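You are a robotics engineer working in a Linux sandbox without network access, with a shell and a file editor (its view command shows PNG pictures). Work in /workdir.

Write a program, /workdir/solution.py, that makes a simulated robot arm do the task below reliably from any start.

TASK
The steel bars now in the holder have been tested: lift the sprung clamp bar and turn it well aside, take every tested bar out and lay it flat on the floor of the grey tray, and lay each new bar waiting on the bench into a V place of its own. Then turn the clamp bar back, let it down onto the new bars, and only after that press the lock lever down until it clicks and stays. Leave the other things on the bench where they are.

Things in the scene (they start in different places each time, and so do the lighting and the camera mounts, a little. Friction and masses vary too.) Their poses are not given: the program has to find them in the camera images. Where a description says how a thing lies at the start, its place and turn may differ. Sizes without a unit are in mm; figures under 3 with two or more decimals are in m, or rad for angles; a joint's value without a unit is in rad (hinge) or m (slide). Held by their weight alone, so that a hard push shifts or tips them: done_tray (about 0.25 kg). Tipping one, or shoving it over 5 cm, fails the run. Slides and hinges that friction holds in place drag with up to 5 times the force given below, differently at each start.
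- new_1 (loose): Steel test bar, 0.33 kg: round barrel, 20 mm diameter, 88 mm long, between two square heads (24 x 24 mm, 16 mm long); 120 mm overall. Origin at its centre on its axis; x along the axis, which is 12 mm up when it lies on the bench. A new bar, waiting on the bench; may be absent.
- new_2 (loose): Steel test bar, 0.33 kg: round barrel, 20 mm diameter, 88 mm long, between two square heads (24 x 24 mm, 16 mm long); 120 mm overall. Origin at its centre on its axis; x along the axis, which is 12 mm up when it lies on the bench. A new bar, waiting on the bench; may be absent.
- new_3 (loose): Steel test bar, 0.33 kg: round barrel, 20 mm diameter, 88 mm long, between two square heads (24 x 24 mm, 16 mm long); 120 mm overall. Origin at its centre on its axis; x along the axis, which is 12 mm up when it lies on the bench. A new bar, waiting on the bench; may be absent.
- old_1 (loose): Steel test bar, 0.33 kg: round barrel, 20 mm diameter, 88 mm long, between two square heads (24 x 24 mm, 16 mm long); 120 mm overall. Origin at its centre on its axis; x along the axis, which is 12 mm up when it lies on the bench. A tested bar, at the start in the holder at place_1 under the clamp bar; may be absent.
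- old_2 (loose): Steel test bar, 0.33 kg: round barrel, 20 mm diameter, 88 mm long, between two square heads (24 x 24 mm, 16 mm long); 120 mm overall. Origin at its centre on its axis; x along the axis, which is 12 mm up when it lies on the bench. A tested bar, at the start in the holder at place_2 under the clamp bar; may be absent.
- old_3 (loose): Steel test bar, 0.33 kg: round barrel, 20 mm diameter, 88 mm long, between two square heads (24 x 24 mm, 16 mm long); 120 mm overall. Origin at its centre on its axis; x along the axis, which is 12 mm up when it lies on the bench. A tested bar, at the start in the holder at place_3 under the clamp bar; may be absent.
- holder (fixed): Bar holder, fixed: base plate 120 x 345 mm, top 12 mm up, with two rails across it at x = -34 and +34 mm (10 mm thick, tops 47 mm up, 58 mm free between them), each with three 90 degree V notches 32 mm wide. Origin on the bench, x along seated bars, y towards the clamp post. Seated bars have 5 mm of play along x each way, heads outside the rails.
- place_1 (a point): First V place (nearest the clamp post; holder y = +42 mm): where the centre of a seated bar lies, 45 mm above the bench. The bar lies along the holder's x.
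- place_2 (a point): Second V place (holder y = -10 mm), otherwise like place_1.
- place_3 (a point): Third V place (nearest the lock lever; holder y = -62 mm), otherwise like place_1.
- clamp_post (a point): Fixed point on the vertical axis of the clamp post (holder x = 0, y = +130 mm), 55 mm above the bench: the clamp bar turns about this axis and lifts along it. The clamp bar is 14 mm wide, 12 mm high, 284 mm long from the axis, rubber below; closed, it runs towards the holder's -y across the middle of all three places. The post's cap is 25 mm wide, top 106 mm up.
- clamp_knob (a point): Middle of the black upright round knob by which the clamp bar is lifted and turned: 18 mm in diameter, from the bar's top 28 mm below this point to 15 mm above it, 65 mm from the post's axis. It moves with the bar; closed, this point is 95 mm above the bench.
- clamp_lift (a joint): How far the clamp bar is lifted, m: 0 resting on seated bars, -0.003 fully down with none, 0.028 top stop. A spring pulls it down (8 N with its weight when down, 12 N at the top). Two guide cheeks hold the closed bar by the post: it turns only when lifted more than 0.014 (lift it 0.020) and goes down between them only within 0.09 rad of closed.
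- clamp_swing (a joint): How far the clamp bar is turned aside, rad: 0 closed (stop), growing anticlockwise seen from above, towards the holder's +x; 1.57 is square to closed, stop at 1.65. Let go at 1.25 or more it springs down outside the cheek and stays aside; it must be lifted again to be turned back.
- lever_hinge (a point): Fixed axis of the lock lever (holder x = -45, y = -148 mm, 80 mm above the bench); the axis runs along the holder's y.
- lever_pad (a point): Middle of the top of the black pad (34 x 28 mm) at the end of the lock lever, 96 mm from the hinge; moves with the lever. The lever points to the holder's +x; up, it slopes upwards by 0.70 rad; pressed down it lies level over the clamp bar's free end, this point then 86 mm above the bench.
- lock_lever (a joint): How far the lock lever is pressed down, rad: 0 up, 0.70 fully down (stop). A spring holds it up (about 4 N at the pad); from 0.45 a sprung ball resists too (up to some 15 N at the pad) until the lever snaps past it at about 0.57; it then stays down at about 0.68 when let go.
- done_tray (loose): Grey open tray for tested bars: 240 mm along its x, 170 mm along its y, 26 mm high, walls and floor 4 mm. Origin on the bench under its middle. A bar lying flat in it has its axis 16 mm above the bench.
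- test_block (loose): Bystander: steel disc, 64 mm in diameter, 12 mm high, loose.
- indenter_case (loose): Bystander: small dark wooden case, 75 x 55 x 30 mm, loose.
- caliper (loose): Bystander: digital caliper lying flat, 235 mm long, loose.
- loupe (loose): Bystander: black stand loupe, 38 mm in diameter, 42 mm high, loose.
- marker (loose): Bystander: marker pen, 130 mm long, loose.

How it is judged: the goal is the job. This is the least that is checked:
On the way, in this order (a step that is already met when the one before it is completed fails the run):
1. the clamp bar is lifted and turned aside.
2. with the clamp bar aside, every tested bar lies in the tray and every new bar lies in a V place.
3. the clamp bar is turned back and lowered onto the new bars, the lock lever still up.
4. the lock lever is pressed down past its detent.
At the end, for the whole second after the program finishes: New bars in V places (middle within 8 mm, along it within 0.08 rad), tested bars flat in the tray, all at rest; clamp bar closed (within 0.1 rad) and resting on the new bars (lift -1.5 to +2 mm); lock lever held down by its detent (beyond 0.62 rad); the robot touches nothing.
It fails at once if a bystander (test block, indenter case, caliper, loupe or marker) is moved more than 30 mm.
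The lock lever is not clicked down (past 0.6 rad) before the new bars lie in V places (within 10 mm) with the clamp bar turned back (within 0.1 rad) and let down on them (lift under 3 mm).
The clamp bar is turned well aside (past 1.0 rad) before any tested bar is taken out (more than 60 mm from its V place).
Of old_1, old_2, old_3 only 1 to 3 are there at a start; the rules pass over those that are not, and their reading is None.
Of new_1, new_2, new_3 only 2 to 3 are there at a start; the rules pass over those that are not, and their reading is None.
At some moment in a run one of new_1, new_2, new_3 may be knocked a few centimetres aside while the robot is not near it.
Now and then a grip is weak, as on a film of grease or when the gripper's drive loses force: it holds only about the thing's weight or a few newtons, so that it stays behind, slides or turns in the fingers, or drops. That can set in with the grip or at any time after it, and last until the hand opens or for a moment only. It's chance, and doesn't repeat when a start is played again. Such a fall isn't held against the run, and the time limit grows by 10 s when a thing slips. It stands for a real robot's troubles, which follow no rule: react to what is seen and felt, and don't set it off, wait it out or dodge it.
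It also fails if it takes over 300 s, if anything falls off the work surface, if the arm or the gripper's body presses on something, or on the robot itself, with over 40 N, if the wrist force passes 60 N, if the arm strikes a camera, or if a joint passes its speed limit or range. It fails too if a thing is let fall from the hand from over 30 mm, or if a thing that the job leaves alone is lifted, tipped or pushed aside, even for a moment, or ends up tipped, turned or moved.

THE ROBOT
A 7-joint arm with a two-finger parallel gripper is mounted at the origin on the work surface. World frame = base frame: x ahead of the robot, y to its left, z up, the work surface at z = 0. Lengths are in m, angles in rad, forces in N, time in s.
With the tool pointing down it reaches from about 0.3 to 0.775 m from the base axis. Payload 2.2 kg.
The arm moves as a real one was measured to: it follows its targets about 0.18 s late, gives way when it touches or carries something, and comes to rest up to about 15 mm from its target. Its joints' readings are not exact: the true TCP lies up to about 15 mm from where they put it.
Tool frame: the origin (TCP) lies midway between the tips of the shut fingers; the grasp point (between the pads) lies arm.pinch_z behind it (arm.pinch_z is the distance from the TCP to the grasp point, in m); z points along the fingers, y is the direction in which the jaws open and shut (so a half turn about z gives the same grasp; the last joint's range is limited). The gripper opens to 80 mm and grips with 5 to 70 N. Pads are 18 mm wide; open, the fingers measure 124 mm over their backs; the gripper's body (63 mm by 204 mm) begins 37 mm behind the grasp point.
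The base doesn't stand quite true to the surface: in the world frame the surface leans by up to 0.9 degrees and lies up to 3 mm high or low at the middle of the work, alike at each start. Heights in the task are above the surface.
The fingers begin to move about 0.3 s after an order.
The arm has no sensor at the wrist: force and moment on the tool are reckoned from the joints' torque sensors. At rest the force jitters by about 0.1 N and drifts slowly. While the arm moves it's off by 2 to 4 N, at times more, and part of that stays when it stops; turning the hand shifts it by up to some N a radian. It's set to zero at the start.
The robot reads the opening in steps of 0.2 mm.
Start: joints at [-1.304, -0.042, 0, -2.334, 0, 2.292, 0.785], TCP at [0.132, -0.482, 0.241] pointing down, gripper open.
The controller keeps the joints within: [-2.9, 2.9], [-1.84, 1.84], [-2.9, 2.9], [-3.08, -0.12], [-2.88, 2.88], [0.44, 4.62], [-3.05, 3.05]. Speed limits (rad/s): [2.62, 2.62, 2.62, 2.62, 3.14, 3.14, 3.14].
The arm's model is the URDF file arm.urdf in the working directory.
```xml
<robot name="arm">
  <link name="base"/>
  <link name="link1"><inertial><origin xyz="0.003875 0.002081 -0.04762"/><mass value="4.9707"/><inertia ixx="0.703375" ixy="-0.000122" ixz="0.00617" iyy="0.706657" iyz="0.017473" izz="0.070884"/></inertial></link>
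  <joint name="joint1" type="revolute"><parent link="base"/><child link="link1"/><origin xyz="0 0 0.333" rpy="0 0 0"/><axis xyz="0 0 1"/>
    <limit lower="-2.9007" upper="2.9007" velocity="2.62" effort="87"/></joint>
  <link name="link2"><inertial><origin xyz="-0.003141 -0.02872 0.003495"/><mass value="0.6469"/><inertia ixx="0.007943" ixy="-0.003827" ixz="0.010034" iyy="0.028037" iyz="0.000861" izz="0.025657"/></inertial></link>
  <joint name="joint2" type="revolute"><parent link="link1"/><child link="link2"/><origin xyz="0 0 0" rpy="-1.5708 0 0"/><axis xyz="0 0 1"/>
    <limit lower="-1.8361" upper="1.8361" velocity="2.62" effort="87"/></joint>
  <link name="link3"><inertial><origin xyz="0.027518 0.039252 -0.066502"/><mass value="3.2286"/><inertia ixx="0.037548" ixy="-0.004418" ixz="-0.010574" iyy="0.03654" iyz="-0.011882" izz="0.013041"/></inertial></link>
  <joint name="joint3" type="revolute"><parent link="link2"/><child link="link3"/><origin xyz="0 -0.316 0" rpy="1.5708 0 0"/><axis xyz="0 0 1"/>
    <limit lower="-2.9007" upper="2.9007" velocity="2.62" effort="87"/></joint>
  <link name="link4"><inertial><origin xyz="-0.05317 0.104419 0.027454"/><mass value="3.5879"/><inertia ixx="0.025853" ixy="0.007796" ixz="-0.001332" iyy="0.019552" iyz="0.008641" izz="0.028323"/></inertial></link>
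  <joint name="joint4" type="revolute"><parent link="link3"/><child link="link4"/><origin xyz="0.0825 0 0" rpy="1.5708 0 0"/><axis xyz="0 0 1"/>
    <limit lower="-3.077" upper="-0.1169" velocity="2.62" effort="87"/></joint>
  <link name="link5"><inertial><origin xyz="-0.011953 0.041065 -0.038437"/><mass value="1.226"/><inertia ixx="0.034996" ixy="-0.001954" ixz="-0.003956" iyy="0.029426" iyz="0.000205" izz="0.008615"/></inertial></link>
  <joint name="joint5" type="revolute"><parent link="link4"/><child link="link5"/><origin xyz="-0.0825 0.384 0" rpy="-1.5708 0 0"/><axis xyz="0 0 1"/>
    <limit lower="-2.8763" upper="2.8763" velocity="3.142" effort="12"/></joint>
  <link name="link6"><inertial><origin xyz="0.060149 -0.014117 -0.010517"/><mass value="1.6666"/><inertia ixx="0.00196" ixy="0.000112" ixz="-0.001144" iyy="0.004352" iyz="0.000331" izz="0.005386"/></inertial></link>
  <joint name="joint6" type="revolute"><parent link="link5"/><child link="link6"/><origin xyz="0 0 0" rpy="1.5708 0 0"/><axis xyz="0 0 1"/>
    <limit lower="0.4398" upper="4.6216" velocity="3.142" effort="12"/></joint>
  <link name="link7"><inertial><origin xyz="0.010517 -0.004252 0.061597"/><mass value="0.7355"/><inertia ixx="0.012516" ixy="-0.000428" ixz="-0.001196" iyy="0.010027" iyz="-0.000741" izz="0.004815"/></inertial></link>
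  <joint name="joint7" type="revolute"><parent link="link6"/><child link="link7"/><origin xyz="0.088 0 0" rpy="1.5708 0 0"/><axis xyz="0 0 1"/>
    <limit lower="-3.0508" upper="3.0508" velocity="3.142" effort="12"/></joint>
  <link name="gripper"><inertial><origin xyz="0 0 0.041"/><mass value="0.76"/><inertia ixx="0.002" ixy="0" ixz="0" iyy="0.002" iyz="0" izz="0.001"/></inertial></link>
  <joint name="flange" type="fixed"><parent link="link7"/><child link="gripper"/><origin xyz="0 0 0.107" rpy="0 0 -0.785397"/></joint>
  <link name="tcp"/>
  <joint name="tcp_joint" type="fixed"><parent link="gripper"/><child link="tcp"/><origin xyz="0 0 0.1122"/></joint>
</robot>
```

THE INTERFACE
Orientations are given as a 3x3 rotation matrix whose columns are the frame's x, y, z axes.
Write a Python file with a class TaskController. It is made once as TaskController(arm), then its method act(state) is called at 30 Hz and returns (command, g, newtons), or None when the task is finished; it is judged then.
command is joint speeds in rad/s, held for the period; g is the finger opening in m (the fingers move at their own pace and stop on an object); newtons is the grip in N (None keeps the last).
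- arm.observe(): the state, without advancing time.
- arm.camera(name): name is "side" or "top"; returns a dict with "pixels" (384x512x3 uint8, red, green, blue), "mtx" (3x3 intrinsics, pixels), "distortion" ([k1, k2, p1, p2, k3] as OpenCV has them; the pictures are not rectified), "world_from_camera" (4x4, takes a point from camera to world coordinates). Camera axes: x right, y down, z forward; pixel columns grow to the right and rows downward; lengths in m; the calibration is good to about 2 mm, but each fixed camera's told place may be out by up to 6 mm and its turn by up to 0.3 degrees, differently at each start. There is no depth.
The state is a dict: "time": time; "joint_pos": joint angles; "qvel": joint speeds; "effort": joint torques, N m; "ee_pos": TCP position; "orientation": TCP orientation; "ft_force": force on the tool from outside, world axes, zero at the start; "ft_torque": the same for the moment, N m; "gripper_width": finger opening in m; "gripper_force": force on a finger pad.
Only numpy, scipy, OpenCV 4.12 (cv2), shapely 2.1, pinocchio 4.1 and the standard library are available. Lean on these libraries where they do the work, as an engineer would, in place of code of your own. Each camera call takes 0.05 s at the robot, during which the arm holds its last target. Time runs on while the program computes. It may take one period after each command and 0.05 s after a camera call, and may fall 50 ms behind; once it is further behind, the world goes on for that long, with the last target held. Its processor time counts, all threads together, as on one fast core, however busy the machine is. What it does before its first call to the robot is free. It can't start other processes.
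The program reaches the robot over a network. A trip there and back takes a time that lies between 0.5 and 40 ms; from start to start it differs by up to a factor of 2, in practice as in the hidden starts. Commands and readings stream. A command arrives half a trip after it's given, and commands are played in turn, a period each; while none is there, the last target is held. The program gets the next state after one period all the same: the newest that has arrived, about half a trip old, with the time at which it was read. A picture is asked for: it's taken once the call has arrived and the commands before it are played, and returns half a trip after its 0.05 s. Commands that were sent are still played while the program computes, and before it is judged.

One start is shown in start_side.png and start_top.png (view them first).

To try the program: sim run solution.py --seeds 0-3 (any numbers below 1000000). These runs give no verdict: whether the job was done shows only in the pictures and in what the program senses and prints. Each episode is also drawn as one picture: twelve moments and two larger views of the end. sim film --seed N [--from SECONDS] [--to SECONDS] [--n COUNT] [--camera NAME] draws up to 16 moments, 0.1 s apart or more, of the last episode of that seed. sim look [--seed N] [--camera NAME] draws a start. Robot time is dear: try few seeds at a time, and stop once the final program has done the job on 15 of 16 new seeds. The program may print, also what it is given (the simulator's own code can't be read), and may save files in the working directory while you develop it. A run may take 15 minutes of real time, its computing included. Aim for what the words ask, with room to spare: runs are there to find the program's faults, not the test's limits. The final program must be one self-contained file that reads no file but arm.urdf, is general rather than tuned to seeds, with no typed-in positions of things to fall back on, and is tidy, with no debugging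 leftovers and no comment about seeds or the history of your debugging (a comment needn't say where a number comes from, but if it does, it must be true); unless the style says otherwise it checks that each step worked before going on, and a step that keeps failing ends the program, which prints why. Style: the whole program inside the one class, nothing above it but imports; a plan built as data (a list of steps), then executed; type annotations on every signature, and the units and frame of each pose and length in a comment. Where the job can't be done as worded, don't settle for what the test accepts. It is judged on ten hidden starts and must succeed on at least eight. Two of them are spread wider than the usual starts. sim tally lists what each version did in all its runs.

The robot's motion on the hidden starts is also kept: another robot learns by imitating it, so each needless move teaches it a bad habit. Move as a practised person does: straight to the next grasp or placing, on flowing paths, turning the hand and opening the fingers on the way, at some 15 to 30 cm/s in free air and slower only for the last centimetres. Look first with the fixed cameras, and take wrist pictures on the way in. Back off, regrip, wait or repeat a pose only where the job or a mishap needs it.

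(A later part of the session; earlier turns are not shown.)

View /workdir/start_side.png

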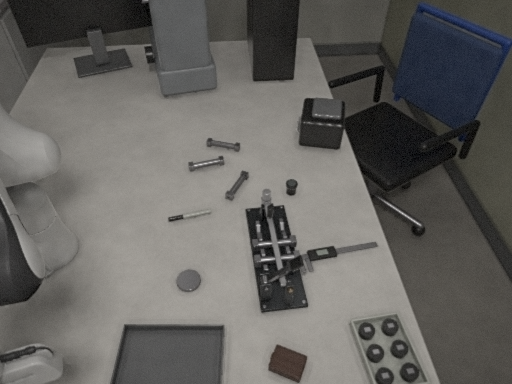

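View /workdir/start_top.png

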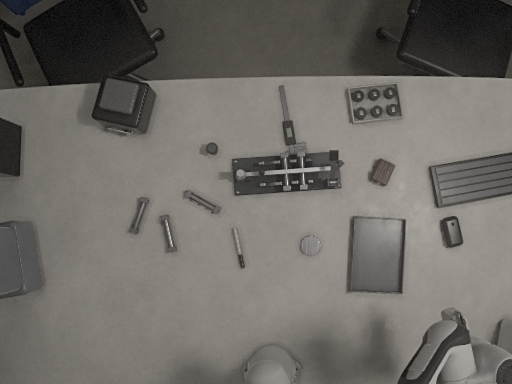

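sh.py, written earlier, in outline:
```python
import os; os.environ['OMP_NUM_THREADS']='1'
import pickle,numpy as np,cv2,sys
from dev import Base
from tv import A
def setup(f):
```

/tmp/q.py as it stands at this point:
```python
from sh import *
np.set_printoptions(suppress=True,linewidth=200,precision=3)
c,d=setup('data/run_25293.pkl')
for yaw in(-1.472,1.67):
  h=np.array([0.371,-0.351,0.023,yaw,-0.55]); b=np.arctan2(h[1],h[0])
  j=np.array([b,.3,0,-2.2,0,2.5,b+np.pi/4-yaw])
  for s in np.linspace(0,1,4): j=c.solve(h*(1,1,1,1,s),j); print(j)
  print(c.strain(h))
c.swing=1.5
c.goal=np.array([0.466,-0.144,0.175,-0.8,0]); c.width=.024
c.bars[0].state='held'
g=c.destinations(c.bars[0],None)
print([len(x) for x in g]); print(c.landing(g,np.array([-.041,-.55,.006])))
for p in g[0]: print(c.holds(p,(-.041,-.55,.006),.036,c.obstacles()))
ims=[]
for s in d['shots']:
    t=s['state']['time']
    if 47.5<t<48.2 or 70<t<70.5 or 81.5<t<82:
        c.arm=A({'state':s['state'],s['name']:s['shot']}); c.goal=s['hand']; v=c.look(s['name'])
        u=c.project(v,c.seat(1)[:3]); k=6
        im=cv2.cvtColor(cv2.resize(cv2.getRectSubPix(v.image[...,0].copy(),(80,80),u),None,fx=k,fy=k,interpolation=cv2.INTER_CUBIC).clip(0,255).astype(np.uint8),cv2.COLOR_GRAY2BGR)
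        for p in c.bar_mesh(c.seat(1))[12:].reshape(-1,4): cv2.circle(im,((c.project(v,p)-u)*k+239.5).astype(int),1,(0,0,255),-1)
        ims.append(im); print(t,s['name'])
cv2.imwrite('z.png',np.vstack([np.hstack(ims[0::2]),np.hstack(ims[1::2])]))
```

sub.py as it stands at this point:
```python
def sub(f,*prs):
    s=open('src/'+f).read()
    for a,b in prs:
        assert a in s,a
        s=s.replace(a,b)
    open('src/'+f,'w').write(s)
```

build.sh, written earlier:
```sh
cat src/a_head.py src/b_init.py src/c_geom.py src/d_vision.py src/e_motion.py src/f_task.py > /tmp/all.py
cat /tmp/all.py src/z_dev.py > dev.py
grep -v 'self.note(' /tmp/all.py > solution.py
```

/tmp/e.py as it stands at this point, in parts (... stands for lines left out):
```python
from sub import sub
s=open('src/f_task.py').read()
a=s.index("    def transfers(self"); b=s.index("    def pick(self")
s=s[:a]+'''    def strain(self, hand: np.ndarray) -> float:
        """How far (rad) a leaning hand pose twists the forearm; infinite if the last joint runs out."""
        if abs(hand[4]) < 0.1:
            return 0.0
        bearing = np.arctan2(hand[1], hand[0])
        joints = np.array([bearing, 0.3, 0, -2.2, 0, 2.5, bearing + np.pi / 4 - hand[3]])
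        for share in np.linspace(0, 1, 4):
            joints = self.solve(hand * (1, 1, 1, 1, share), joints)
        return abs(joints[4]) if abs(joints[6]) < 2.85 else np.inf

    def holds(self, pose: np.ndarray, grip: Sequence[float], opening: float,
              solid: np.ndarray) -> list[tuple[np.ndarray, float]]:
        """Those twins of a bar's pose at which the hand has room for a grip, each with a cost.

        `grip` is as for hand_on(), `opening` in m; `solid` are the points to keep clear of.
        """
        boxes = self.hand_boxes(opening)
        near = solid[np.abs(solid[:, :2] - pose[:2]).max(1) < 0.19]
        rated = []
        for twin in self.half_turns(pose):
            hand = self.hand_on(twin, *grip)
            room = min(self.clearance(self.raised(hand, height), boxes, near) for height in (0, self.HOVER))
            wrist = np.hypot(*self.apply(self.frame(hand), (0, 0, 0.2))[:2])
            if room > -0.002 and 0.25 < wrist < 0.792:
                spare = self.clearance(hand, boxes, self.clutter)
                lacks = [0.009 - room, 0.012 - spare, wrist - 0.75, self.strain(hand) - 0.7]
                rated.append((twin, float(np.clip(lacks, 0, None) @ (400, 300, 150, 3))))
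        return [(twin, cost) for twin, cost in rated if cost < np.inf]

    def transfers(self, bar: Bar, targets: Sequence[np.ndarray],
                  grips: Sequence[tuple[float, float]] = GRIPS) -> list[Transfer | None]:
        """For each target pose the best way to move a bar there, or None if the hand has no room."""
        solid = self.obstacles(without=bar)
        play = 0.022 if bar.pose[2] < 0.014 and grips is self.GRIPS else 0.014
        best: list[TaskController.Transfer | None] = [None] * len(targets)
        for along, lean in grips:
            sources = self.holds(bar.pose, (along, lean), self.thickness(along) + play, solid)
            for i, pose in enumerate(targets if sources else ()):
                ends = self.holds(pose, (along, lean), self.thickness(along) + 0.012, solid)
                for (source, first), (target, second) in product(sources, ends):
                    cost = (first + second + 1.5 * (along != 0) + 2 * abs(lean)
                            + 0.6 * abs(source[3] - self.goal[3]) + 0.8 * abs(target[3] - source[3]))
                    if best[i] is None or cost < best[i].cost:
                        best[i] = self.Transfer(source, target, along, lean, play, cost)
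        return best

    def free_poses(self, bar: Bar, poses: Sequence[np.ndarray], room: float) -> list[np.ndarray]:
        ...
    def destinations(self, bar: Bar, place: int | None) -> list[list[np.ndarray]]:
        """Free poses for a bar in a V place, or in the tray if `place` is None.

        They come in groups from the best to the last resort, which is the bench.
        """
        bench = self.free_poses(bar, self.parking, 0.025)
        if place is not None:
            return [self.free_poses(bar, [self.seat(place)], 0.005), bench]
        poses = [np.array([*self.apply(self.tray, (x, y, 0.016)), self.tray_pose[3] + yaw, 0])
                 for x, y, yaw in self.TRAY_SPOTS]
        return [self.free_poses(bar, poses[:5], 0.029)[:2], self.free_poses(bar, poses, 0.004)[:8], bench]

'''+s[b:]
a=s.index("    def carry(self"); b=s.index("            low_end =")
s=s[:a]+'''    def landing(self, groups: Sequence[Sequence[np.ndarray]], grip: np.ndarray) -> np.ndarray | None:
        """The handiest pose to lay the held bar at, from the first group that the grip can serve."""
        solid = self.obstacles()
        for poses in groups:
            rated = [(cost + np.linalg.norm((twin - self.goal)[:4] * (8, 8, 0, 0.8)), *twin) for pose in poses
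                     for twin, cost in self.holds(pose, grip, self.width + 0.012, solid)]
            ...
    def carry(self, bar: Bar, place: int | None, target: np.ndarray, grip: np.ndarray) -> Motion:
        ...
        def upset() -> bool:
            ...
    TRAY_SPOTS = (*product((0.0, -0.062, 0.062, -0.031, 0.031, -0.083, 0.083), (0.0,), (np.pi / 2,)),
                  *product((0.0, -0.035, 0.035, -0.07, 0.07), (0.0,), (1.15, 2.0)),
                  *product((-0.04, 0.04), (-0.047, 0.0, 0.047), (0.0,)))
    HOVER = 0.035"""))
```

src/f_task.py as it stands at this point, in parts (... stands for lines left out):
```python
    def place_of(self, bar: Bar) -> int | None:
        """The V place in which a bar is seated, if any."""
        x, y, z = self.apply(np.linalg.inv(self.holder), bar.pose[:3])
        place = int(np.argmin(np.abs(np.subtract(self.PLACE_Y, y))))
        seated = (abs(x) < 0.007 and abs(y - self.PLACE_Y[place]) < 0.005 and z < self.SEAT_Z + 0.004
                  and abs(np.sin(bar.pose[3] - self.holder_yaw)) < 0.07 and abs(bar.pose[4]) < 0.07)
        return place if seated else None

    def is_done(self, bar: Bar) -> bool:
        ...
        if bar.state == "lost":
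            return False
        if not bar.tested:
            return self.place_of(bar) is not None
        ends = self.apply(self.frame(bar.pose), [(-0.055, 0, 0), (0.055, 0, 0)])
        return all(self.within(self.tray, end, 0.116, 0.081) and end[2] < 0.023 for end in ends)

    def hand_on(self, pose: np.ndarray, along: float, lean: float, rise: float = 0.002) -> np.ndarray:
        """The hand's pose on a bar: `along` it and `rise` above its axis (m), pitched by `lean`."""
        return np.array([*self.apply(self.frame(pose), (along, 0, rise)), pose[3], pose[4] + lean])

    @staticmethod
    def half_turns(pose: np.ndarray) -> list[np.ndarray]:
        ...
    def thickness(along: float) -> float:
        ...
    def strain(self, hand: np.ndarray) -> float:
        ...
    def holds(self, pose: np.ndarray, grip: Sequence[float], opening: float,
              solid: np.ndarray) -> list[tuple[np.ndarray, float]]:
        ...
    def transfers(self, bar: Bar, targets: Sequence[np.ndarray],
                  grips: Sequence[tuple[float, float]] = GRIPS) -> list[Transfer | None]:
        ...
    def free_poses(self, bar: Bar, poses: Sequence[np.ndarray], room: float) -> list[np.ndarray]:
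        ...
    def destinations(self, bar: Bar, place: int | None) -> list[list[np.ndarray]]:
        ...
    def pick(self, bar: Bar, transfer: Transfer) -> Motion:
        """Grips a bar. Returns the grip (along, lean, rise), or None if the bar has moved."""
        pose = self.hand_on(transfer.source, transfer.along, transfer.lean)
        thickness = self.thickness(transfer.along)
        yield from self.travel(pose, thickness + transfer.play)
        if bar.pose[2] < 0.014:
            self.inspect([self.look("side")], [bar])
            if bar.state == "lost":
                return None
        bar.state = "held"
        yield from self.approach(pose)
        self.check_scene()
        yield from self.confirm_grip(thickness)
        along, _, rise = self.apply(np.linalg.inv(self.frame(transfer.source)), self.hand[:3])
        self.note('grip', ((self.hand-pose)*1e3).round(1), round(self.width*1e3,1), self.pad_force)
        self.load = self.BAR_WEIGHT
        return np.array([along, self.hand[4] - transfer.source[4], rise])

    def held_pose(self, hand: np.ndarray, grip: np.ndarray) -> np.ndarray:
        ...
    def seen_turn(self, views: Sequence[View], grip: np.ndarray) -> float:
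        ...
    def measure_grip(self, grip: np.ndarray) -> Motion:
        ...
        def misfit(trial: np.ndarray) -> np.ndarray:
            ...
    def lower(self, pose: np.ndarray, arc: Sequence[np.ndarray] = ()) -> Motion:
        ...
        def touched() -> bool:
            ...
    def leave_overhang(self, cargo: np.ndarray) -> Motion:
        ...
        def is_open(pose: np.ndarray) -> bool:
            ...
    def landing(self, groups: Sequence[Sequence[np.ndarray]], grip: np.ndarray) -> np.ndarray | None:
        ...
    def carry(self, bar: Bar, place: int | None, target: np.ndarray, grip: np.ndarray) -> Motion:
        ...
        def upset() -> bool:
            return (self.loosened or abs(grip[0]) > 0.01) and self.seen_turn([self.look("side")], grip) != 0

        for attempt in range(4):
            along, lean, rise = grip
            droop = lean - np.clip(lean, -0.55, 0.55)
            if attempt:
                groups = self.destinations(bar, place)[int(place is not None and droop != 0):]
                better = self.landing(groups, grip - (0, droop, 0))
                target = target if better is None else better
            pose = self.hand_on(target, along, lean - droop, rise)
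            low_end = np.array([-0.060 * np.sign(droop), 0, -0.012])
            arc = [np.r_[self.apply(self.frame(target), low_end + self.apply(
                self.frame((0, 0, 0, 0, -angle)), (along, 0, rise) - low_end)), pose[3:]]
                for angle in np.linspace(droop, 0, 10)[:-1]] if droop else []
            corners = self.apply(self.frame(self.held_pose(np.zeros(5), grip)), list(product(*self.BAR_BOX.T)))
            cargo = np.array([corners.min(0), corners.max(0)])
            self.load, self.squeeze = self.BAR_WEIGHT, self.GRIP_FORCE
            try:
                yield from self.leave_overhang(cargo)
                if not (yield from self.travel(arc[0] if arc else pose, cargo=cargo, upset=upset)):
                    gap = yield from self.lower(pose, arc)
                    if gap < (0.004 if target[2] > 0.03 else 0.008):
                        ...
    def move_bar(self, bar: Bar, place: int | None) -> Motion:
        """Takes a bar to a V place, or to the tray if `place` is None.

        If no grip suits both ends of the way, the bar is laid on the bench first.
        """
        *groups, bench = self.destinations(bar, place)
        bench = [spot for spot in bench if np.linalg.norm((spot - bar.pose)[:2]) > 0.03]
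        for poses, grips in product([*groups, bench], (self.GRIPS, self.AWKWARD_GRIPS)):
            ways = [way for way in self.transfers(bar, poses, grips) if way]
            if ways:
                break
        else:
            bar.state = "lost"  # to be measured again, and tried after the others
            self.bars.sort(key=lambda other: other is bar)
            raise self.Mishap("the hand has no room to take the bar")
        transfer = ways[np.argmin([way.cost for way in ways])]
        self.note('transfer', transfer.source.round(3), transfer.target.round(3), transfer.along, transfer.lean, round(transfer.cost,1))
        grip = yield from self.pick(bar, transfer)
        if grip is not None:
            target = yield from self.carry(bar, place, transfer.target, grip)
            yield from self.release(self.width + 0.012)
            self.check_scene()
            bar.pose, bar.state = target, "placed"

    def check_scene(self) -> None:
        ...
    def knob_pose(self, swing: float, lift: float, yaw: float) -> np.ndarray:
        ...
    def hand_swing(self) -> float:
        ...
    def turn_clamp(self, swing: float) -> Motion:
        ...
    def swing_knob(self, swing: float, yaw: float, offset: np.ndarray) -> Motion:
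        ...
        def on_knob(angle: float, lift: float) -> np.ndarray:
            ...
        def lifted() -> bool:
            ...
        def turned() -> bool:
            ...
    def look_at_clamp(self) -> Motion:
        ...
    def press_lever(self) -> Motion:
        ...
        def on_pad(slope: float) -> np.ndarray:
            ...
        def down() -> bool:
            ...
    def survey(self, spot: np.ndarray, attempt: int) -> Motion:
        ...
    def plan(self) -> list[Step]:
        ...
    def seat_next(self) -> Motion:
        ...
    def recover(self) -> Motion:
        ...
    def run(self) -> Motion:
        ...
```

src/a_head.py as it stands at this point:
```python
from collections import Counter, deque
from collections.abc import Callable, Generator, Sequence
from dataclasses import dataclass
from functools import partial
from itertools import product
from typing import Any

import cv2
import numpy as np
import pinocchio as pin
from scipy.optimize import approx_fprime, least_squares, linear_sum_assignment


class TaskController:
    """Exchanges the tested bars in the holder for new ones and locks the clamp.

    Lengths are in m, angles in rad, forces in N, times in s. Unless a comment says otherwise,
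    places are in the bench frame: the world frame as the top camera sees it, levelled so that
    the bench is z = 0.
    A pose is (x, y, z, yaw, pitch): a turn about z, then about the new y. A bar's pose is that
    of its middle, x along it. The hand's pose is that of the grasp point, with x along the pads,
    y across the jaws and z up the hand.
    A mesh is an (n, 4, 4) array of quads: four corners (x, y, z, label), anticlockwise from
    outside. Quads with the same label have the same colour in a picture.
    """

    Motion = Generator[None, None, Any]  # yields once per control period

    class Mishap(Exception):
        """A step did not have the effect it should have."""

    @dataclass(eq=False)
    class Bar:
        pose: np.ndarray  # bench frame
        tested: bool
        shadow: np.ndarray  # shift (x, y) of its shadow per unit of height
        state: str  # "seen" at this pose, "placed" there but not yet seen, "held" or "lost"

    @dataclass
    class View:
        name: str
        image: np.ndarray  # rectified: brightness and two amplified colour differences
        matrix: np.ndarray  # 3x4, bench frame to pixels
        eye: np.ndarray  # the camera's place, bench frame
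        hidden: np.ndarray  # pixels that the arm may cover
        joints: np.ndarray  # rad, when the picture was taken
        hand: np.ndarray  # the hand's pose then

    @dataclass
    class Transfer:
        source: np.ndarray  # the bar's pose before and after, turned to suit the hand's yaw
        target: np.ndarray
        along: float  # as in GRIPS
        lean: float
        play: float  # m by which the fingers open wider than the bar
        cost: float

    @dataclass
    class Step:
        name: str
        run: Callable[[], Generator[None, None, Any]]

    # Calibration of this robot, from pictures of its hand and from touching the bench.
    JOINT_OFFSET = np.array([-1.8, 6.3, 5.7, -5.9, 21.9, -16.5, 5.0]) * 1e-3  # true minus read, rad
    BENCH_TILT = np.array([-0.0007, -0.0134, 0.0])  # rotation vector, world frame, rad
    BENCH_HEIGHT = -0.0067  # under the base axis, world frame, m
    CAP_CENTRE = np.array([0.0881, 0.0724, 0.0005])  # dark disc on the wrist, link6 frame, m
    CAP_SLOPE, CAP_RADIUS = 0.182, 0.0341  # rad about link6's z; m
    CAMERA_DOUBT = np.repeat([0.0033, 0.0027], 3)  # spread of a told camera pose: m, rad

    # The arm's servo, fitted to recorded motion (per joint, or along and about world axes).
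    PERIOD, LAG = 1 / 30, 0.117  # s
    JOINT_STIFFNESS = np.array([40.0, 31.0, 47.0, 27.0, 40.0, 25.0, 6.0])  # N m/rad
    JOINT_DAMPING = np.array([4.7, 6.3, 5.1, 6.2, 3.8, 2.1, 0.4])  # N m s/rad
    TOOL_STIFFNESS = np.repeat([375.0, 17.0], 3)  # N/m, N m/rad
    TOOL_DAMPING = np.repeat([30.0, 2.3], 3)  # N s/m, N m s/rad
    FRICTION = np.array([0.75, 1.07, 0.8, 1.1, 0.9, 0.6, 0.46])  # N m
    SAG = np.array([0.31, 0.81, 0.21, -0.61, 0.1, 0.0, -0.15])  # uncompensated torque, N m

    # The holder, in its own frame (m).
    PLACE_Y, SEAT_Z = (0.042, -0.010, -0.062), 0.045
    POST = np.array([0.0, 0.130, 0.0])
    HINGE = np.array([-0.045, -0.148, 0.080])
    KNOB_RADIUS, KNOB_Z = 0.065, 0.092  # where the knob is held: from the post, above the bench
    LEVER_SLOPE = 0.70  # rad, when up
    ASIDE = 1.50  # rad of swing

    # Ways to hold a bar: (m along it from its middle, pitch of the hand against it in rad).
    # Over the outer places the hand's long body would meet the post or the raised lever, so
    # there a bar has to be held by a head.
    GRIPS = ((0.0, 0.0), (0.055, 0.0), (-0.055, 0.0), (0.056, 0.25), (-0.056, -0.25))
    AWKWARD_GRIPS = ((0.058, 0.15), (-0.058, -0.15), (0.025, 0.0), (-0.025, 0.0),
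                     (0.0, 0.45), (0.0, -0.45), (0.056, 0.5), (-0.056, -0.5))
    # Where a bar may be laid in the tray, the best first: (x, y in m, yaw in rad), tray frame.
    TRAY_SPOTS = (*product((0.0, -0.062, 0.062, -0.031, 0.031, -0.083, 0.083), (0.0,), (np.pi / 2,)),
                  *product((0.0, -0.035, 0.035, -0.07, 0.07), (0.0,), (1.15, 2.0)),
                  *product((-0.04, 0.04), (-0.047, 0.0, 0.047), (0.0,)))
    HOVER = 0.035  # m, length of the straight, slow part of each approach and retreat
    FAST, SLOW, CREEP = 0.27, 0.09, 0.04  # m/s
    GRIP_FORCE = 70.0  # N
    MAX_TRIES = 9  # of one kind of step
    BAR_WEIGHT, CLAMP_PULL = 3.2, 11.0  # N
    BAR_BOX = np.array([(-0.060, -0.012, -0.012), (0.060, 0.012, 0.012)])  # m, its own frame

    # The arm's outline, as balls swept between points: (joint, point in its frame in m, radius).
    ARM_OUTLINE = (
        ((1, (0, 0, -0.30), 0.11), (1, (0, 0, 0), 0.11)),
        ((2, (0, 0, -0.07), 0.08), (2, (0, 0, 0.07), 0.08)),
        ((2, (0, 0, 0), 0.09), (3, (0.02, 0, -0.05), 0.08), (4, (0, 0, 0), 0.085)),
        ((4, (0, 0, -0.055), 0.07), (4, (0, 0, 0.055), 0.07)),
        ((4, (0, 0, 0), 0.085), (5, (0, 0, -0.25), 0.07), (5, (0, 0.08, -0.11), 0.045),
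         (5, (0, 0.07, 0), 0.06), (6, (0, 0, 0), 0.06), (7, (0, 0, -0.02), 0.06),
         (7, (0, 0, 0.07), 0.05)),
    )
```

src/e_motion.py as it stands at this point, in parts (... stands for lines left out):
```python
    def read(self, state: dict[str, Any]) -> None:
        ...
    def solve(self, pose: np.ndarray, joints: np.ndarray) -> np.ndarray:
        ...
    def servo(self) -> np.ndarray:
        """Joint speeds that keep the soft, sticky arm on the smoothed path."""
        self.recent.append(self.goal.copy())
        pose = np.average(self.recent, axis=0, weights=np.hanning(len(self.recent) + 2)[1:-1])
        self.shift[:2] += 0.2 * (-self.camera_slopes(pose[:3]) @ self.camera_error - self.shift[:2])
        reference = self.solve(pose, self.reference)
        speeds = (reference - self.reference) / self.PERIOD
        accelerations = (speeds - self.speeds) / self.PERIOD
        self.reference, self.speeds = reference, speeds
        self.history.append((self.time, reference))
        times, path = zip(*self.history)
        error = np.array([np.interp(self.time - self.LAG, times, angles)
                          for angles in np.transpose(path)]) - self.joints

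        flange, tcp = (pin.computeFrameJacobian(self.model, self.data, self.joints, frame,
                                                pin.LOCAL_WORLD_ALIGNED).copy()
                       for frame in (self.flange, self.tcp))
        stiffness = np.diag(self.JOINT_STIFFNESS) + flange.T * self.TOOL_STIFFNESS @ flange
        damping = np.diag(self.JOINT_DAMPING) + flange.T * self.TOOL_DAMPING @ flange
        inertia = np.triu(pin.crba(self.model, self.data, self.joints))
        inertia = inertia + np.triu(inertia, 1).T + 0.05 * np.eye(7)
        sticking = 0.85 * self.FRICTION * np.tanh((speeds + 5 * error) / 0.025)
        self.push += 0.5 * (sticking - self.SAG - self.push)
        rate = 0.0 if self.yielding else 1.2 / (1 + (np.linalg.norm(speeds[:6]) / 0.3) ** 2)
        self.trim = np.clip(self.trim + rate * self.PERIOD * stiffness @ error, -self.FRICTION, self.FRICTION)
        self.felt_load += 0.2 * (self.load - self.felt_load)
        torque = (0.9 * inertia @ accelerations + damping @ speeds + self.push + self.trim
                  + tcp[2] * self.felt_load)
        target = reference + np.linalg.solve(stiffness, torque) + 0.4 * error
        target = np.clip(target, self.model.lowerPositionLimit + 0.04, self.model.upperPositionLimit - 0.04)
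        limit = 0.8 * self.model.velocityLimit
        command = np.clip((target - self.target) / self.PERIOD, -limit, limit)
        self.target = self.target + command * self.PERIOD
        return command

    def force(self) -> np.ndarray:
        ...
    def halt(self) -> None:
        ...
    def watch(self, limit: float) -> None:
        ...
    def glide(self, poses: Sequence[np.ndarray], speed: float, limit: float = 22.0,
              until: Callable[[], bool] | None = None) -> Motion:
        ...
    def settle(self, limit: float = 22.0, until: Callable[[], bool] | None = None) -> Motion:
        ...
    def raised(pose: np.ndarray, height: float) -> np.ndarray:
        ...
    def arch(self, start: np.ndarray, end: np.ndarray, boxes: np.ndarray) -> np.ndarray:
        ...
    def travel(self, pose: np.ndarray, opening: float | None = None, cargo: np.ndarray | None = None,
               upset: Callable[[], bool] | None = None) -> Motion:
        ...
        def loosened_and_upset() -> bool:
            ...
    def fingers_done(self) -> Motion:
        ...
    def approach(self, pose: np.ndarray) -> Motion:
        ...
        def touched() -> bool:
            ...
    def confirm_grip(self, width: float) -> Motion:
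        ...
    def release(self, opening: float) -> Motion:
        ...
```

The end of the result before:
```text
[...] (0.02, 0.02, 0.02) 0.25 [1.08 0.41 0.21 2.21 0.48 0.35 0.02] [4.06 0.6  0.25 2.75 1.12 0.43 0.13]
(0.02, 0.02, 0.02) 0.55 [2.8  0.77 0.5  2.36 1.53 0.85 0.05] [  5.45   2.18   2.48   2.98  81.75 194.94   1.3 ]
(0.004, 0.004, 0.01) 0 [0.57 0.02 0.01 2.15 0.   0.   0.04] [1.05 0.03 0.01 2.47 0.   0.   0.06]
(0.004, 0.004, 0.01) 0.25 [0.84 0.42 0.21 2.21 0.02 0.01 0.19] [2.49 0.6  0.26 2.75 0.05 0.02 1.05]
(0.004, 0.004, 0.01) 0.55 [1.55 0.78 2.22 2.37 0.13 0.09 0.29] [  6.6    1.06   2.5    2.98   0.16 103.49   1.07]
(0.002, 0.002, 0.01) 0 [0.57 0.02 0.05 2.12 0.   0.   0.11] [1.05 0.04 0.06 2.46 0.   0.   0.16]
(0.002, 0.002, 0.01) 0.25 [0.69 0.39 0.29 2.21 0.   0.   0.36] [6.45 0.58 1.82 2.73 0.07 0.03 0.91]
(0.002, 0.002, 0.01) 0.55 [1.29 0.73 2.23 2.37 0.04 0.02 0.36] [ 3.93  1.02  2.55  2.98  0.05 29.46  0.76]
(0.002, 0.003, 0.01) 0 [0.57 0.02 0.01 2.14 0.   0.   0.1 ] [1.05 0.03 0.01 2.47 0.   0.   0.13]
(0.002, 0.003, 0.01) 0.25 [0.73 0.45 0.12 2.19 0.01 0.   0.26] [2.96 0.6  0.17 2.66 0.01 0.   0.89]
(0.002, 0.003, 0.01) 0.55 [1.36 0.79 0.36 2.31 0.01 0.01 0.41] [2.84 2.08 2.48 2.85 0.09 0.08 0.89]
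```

```bash
cd /workdir && cat > q.py <<'E'
from sh import *
import time
np.set_printoptions(suppress=True,linewidth=200,precision=2)
c,d=setup('data/run_25293.pkl')
def strain(hand):
        bearing = np.arctan2(hand[1], hand[0])
        joints = np.array([bearing, 0.3, 0, -2.2, 0, 2.5, bearing + np.pi / 4 - hand[3]])
        for share in (0,.5,1,1):
            joints = c.solve(hand * (1, 1, 1, 1, share), joints)
        return abs(joints[4])+3*abs(joints[2]), joints[6], joints[5]
for lean in(.25,.55):
  rng=np.random.default_rng(0); R=[]
  for i in range(400):
    r=rng.uniform(.36,.66); b=rng.uniform(-1,1); p=np.array([r*np.cos(b),r*np.sin(b),.02,b+np.pi/4+rng.uniform(-2.7,2.7),lean*rng.choice([-1,1])])
    j=np.array([b,.3,0,-2.2,0,2.5,b+np.pi/4-p[3]])
    for s in np.r_[0,0,np.linspace(0,1,25),np.ones(20)]: j=c.solve(p*(1,1,1,1,s),j)
    R.append((*strain(p),abs(j[4]),abs(j[6])))
  R=np.array(R)
  for lo,hi in((0,.5),(.5,.8),(.8,1.1),(1.1,1.5),(1.5,2),(2,9)):
    m=(R[:,0]>lo)&(R[:,0]<=hi); ok=m&(abs(R[:,1])<2.75)
    if ok.any(): print(lean,lo,hi,m.sum(),'q5',np.percentile(R[m,3],[50,100]),'q7 out',(R[ok,4]>2.9).sum(),'/',ok.sum(),'q6 max',R[m,2].max().round(2))
t=time.time(); strain(p); print(time.time()-t)
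E
python q.py
```

```text
0.25 0 0.5 184 q5 [0.2  0.75] q7 out 0 / 182 q6 max 3.55
0.25 0.5 0.8 98 q5 [0.54 1.21] q7 out 0 / 89 q6 max 3.48
0.25 0.8 1.1 46 q5 [0.73 1.41] q7 out 0 / 41 q6 max 3.46
0.25 1.1 1.5 37 q5 [0.94 1.45] q7 out 0 / 33 q6 max 3.42
0.25 1.5 2 25 q5 [1.14 1.52] q7 out 1 / 25 q6 max 3.31
0.25 2 9 10 q5 [1.05 1.28] q7 out 2 / 8 q6 max 3.23
0.55 0 0.5 138 q5 [0.2  0.45] q7 out 0 / 138 q6 max 4.09
0.55 0.5 0.8 65 q5 [0.52 0.69] q7 out 0 / 65 q6 max 3.97
0.55 0.8 1.1 46 q5 [0.76 0.93] q7 out 0 / 38 q6 max 3.87
0.55 1.1 1.5 62 q5 [0.98 2.12] q7 out 1 / 45 q6 max 3.81
0.55 1.5 2 32 q5 [1.27 1.99] q7 out 3 / 24 q6 max 3.61
0.55 2 9 57 q5 [1.49 1.95] q7 out 7 / 53 q6 max 3.51
0.0015118122100830078
```

```bash
cd /workdir && cat > e.py <<'E'
from sub import sub
sub('f_task.py',
('''        """How far (rad) a leaning hand pose twists the forearm; infinite if the last joint runs out."""''',
 '''        """How near a leaning hand pose brings the wrist to straight, where its joints have to race.

        Below about 1 the wrist is at ease; infinite if the last joint runs out of range.
        """'''),
('''        for share in np.linspace(0, 1, 4):
            joints = self.solve(hand * (1, 1, 1, 1, share), joints)
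        return abs(joints[4]) if abs(joints[6]) < 2.85 else np.inf
''','''        for share in (0, 0.5, 1, 1):
            joints = self.solve(hand * (1, 1, 1, 1, share), joints)
        if abs(joints[6]) > 2.75:
            return np.inf
        return 3 * abs(joints[2]) + abs(joints[4]) + 5 * max(0.0, joints[5] - 2.9)
'''),
('''        seated = (abs(x) < 0.007 and abs(y - self.PLACE_Y[place]) < 0.005 and z < self.SEAT_Z + 0.004
''','''        doubt = 0.008 if abs(x) < 0.004 else 0.004  # m of height; only off its middle can a head ride up
        seated = (abs(x) < 0.007 and abs(y - self.PLACE_Y[place]) < 0.005 and z < self.SEAT_Z + doubt
'''),
("if gap < (0.004 if target[2] > 0.03 else 0.008):","if gap < (0.004 if target[2] > 0.03 and not attempt else 0.008):"),
("def hand_on(self, pose: np.ndarray, along: float, lean: float, rise: float = 0.002)","def hand_on(self, pose: np.ndarray, along: float, lean: float, rise: float)"),
("grips: Sequence[tuple[float, float]] = GRIPS","grips: Sequence[Sequence[float]] = GRIPS"),
('''        for along, lean in grips:
            sources = self.holds(bar.pose, (along, lean), self.thickness(along) + play, solid)
''','''        for grip in grips:
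            along, lean, rise = grip
            sources = self.holds(bar.pose, grip, self.thickness(along) + play, solid)
'''),
("self.holds(pose, (along, lean), self","self.holds(pose, grip, self"),
("1.5 * (along != 0) + 2 * abs(lean)\n","1.5 * (along != 0) + 2 * abs(lean) + 200 * rise\n"),
("self.Transfer(source, target, along, lean, play, cost)","self.Transfer(source, target, grip, play, cost)"),
("self.hand_on(transfer.source, transfer.along, transfer.lean)","self.hand_on(transfer.source, *transfer.grip)"),
("self.thickness(transfer.along)","self.thickness(transfer.grip[0])"),
("transfer.along, transfer.lean, round","transfer.grip, round"),
("Returns the grip (along, lean, rise), or None","Returns the grip as it turned out (see GRIPS), or None"),
("`grip` is as for hand_on(), `opening`","`grip` is as in GRIPS, `opening`"),
)
sub('a_head.py',
('''        along: float  # as in GRIPS
        lean: float
''','''        grip: Sequence[float]  # as in GRIPS
'''),
('''    # Ways to hold a bar: (m along it from its middle, pitch of the hand against it in rad).
''','''    # Ways to hold a bar: (m along it from its middle, rad by which the hand leans, m above its axis).
'''),
('''    GRIPS = ((0.0, 0.0), (0.055, 0.0), (-0.055, 0.0), (0.056, 0.25), (-0.056, -0.25))
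    AWKWARD_GRIPS = ((0.058, 0.15), (-0.058, -0.15), (0.025, 0.0), (-0.025, 0.0),
                     (0.0, 0.45), (0.0, -0.45), (0.056, 0.5), (-0.056, -0.5))
''','''    GRIPS = ((0.0, 0.0, 0.002), (0.055, 0.0, 0.002), (-0.055, 0.0, 0.002),
             (0.056, 0.25, 0.002), (-0.056, -0.25, 0.002))
    AWKWARD_GRIPS = tuple((sign * along, sign * lean, rise) for sign in (1, -1) for along, lean, rise in (
        (0.058, 0.15, 0.002), (0.056, 0.5, 0.002), (0.025, 0.0, 0.005), (0.0, 0.45, 0.005),
        (0.012, 0.0, 0.006), (0.052, 0.0, 0.013), (0.052, -0.4, 0.013)))
'''))
sub('e_motion.py',("limit = 0.8 * self.model","limit = 0.75 * self.model"))
E
python e.py && sh build.sh && cat > q.py <<'E'
from sh import *
import time
np.set_printoptions(suppress=True,linewidth=200,precision=3)
c,d=setup('data/run_25293.pkl')
c.swing=1.5
c.goal=np.array([0.466,-0.144,0.175,-0.8,0]); c.width=.024
c.bars[0].state='held'
g=c.destinations(c.bars[0],None); print(c.landing(g,np.array([-.041,-.55,.006])))
c.bars=[b for b in c.bars if not b.tested]; 
c.bars[0].pose=c.seat(1); bar=c.bars[1]; bar.pose=np.array([.53,.066,.012,1.615,0])
def ok():
    *groups,bench=c.destinations(bar,0)
    for k,poses in enumerate([*groups,bench]):
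        for gr in (c.GRIPS,c.AWKWARD_GRIPS):
            w=[x for x in c.transfers(bar,poses,gr) if x]
            if w: return k,w[0].grip
t=time.time(); print(ok(),time.time()-t)
for gr in c.GRIPS+c.AWKWARD_GRIPS:
    print(gr, round(c.clearance(c.hand_on(bar.pose,*gr),c.hand_boxes(c.thickness(gr[0])+.014),c.obstacles(bar))*1e3,1))
rng=np.random.default_rng(0); n=0; bad=[]
while n<150:
    x,y,a=rng.uniform(-.13,.13),rng.uniform(-.1,.2),rng.uniform(0,np.pi)
    p=c.resting(np.array([*c.apply(c.holder,(x,y,0)),c.holder_yaw+a,0]),c.obstacles(bar))
    if p[2]>.066 or abs(p[4])>.45 or (p[2]>.04 and abs(x)>.04): continue
    bar.pose=p; n+=1
    if ok() is None: bad.append((x,y,a,p[2],p[4]))
print(len(bad)); print(np.array(bad))
E
python q.py
```

```text
[ 0.375 -0.391  0.016  1.67   0.   ]
None 0.18287229537963867
(0.0, 0.0, 0.002) -0.6
(0.055, 0.0, 0.002) -21.0
(-0.055, 0.0, 0.002) -7.0
(0.056, 0.25, 0.002) -19.7
(-0.056, -0.25, 0.002) -10.4
(0.058, 0.15, 0.002) -20.1
(0.056, 0.5, 0.002) -13.6
(0.025, 0.0, 0.005) -12.0
(0.0, 0.45, 0.005) -18.2
(0.012, 0.0, 0.006) -8.0
(0.052, 0.0, 0.013) -15.3
(0.052, -0.4, 0.013) -10.5
(-0.058, -0.15, 0.002) -8.4
(-0.056, -0.5, 0.002) -13.2
(-0.025, -0.0, 0.005) -4.0
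(-0.0, -0.45, 0.005) -4.0
(-0.012, -0.0, 0.006) -2.3
(-0.052, -0.0, 0.013) -5.0
(-0.052, 0.4, 0.013) -2.2
13
[[ 0.113  0.145  0.009  0.019  0.1  ]
 [ 0.111  0.19   0.046  0.012  0.   ]
 [ 0.095  0.194  3.007  0.012  0.   ]
 [-0.003  0.193  2.437  0.019  0.1  ]
 [ 0.119  0.178  2.351  0.012  0.   ]
 [ 0.069  0.175  0.4    0.019  0.119]
 [ 0.04   0.174  0.205  0.018  0.1  ]
 [ 0.108  0.043  2.714  0.019 -0.119]
 [ 0.103  0.075  0.126  0.019  0.119]
 [ 0.066  0.032  1.848  0.02  -0.139]
 [ 0.098  0.168  0.152  0.019  0.1  ]
 [ 0.123  0.169  3.018  0.012  0.   ]
 [ 0.091  0.167  0.237  0.02   0.139]]
```

```bash
cd /workdir && python - <<'E'
from sub import sub
sub('a_head.py',("(0.012, 0.0, 0.006), (0.052","(0.003, 0.0, 0.005), (0.052"))
E
sh build.sh && python q.py | sed -n '2p;22p' && sim run dev.py --seeds 12 | cut -c1-170
```

```text
(1, (0.003, 0.0, 0.005)) 0.21603775024414062
13
seed 12: ran (103.39 s, 6.48 s of it while the program computed)
  peaks (forces smoothed over 0.04 s; joint_speed as a share of its limit): {'wrist_N': 24.74, 'joint_speed': 0.72}
  printed:
    4.7 cap [0.621 0.065 0.41 ] [ 0.5 -3.1] [ 0.5 -3.1]
    INJECT drop 6.2 [ 0.62   0.067  0.094 -1.708  0.001]
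    6.50 WEAK 2
    At 7.0 s, trying to turn the clamp bar aside: it slipped out of the fingers.
    6.97 weak ends 0
    8.1 clamp seen 0.019999999999999997
    13.6 transfer [0.616 0.043 0.045] [ 0.375 -0.391  0.016] (-0.055, 0.0, 0.002) 5.0
    INJECT weak 16.7 [ 0.557  0.039  0.118 -0.161  0.003]
    16.77 WEAK 5
    17.27 weak ends 66
    17.4 turn 1 [-0.054 -0.     0.003] [   0.  -37. -178. -473. -607. -635. -744. -743. -570. -495.]
    18.0 turn 2 [-0.054 -0.     0.003] [   0. -108. -190. -247. -195. -154.  -71.   73.  126.  128.]
    18.0 measured [-0.052 -0.439  0.004]
    19.2 turn 1 [-0.052 -0.439  0.004] [   0. -102. -207. -252. -267. -200. -190. -142. -139. -139.]
    20.0 turn 2 [-0.052 -0.439  0.004] [   0.   -9.  -42. -107. -170. -185. -209. -209. -209. -210.]
    20.0 measured [-0.054 -2.06   0.004]
    24.4 lower False [ 1.6  0.9  3.1 -4.3 -2.2] [0.3 0.9 1.7] -3.6
    24.7 cap rejected (19.153018951416016, 22.398902893066406) (9.32071590423584, 27.23337745666504)
    24.7 inspect 2 False seen [0.45  0.448 0.012 0.884 0.   ] [  8.5   1.5   0.  -15.9   0. ] 0.06
    24.7 search [0.519 0.456 0.012 1.309 0.   ] [0.521 0.454 0.012 0.876 0.   ] 0.74
    24.7 transfer [ 0.612 -0.009  0.045] [ 0.313 -0.398  0.016] (0.0, 0.0, 0.002) 2.3
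    29.0 inspect 2 True placed [ 0.375 -0.391  0.016  1.67   0.   ] [ 1.   2.2  0.  51.9  0. ] 0.27
    INJECT weak 30.6 [ 0.524 -0.121  0.181  2.627 -0.006]
    30.60 WEAK 5
    32.62 weak ends 70
    33.8 lower False [ 1.8 -3.4 12.4  1.9 11.2] [-1.4  1.2 11.2] -3.2
    34.6 measured [ 0.001 -0.003  0.003]
    34.49 WEAK 15
    34.64 weak ends 70
    36.9 lower True [ 2.  -3.7 12.1 -0.7 11.4] [-1.5  2.3 11.9] -5.2
    37.7 measured [ 0.001 -0.003  0.003]
    37.61 WEAK 15
    37.76 weak ends 70
    40.0 lower True [ 1.7 -3.7 11.9 -1.1 11.1] [-2.   1.8 11.5] -5.4
    40.8 measured [ 0.001 -0.003  0.003]
    40.69 WEAK 15
    40.84 weak ends 70
    43.0 lower True [ 1.4 -3.9 11.7 -1.6 11. ] [-3.4  2.1 10.9] -5.2
    43.9 measured [ 0.001 -0.003  0.003]
    At 45.1 s, trying to lay a tested bar in the tray: the hand met something.
    48.7 inspect 2 True seen [ 0.376 -0.389  0.016  1.721  0.   ] [ 0.3  0.1  0.  -2.7  0. ] 0.3
    48.7 search [ 0.439 -0.334  0.012  0.131  0.   ] [ 0.434 -0.334  0.037  0.108  0.008] 0.32
    48.7 search [ 0.326 -0.421  0.012  1.702  0.   ] [ 0.318 -0.41   0.016  1.705  0.   ] 0.38
    48.7 transfer [ 0.601 -0.06   0.045] [ 0.44  -0.386  0.016] (-0.056, -0.25, 0.002) 6.5
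    57.3 cap [ 0.452 -0.516  0.294] [ 1.5 -6.1] [ 1.2 -2. ]
    57.4 transfer [0.614 0.255 0.012] [ 0.61  -0.008  0.045] (0.0, 0.0, 0.002) 1.3
    62.1 inspect 2 True placed [ 0.44  -0.386  0.016  1.67   0.   ] [ 0.1 -5.6  0.   3.1  0. ] 0.31
    INJECT drop 63.9 [ 0.61   0.061  0.144  2.843 -0.002]
    64.21 WEAK 7
    At 64.5 s, trying to seat a new bar: it slipped out of the fingers.
    64.54 weak ends 6
    68.4 search [ 0.603 -0.01   0.012  3.011  0.   ] [ 0.599 -0.01   0.051  3.007  0.056] 0.47
    68.4 search [ 0.572 -0.063  0.012  1.44   0.   ] [ 0.588 -0.071  0.051  1.419 -0.012] 0.29
    68.4 transfer [ 0.376 -0.389  0.016] [ 0.382 -0.419  0.016] (0.0, 0.0, 0.002) 0.7
    73.2 transfer [ 0.599 -0.01   0.051] [ 0.61  -0.008  0.045] (0.0, 0.0, 0.002) 1.4
    77.1 inspect 2 True placed [ 0.382 -0.419  0.016  1.696  0.   ] [-0.8  3.9  0.  -1.9  0. ] 0.4
    77.4 grip [-0.5  2.6  0.9 -0.6 -1.6] 18.4 69.99486565589905
    INJECT weak 78.2 [ 0.61  -0.008  0.069  3.01  -0.005]
    78.25 WEAK 5
    78.8 lower False [ 0.3 -0.9  3.1 -1.6  2.6] [-2.2  1.   4.6] -2.7
    78.75 weak ends 5
    79.1 transfer [0.418 0.24  0.012] [ 0.603 -0.06   0.045] (-0.056, -0.25, 0.002) 4.8
    85.3 transfer [0.521 0.454 0.012] [0.617 0.043 0.045] (0.055, 0.0, 0.002) 4.9
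    88.0 inspect 1 False seen [0.521 0.454 0.012 0.876 0.   ] [0. 0. 0. 0. 0.] nan
    89.0 inspect 2 False placed [ 0.603 -0.06   0.045  3.01  -0.   ] [-2.8  0.  -1.1  0.  -8.3] 0.51
    Done: the new bars are clamped and locked, the tested ones lie in the tray.
    run_25293
seed 12 drawn, picture: /workdir/pics/film_53_12.png
1 run
```

View /workdir/pics/film_53_12.png

```bash
cd /workdir && cat > q.py <<'E'
from sh import *
np.set_printoptions(suppress=True,linewidth=200,precision=3)
c,d=setup('data/run_25293.pkl'); print(c.tray_pose)
ims=[]
for s in d['shots']:
    t=s['state']['time']
    if s['name']=='top' and (28<t<29.5 or 48<t<49 or 61<t<63 or 68<t<69 or 76<t<78 or t>90):
        c.arm=A({'state':s['state'],s['name']:s['shot']}); c.goal=s['hand']; v=c.look(s['name'])
        u=c.project(v,c.tray_pose[:3]); k=4
        im=cv2.cvtColor(cv2.resize(cv2.getRectSubPix(v.image[...,0].copy(),(100,100),u),None,fx=k,fy=k,interpolation=cv2.INTER_CUBIC).clip(0,255).astype(np.uint8),cv2.COLOR_GRAY2BGR)
        for b,st in s['bars']:
          for p in c.bar_mesh(b)[12:].reshape(-1,4): cv2.circle(im,((c.project(v,p)-u)*k+199.5).astype(int),1,(0,0,255),-1)
        cv2.putText(im,'%.1f'%t,(4,14),0,.5,(0,0,255)); ims.append(im)
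ims+=[ims[0]*0]*(-len(ims)%4); cv2.imwrite('z.png',np.vstack([np.hstack(ims[i:i+4]) for i in range(0,len(ims),4)]))
E
python q.py
```

View /workdir/z.png

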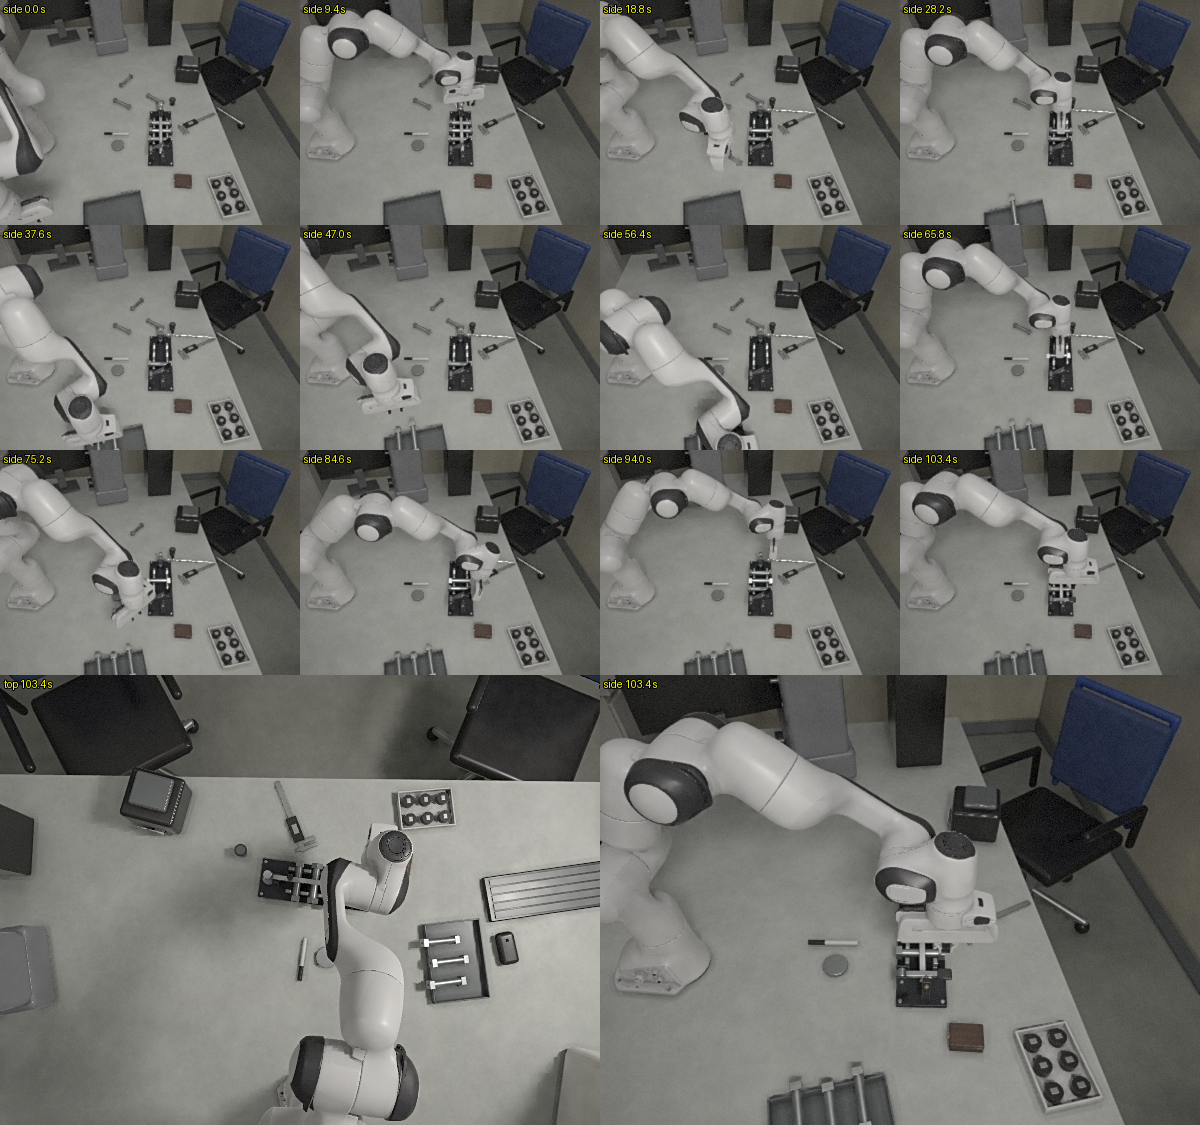

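```text
[ 0.375 -0.391  0.     0.099  0.   ]
```

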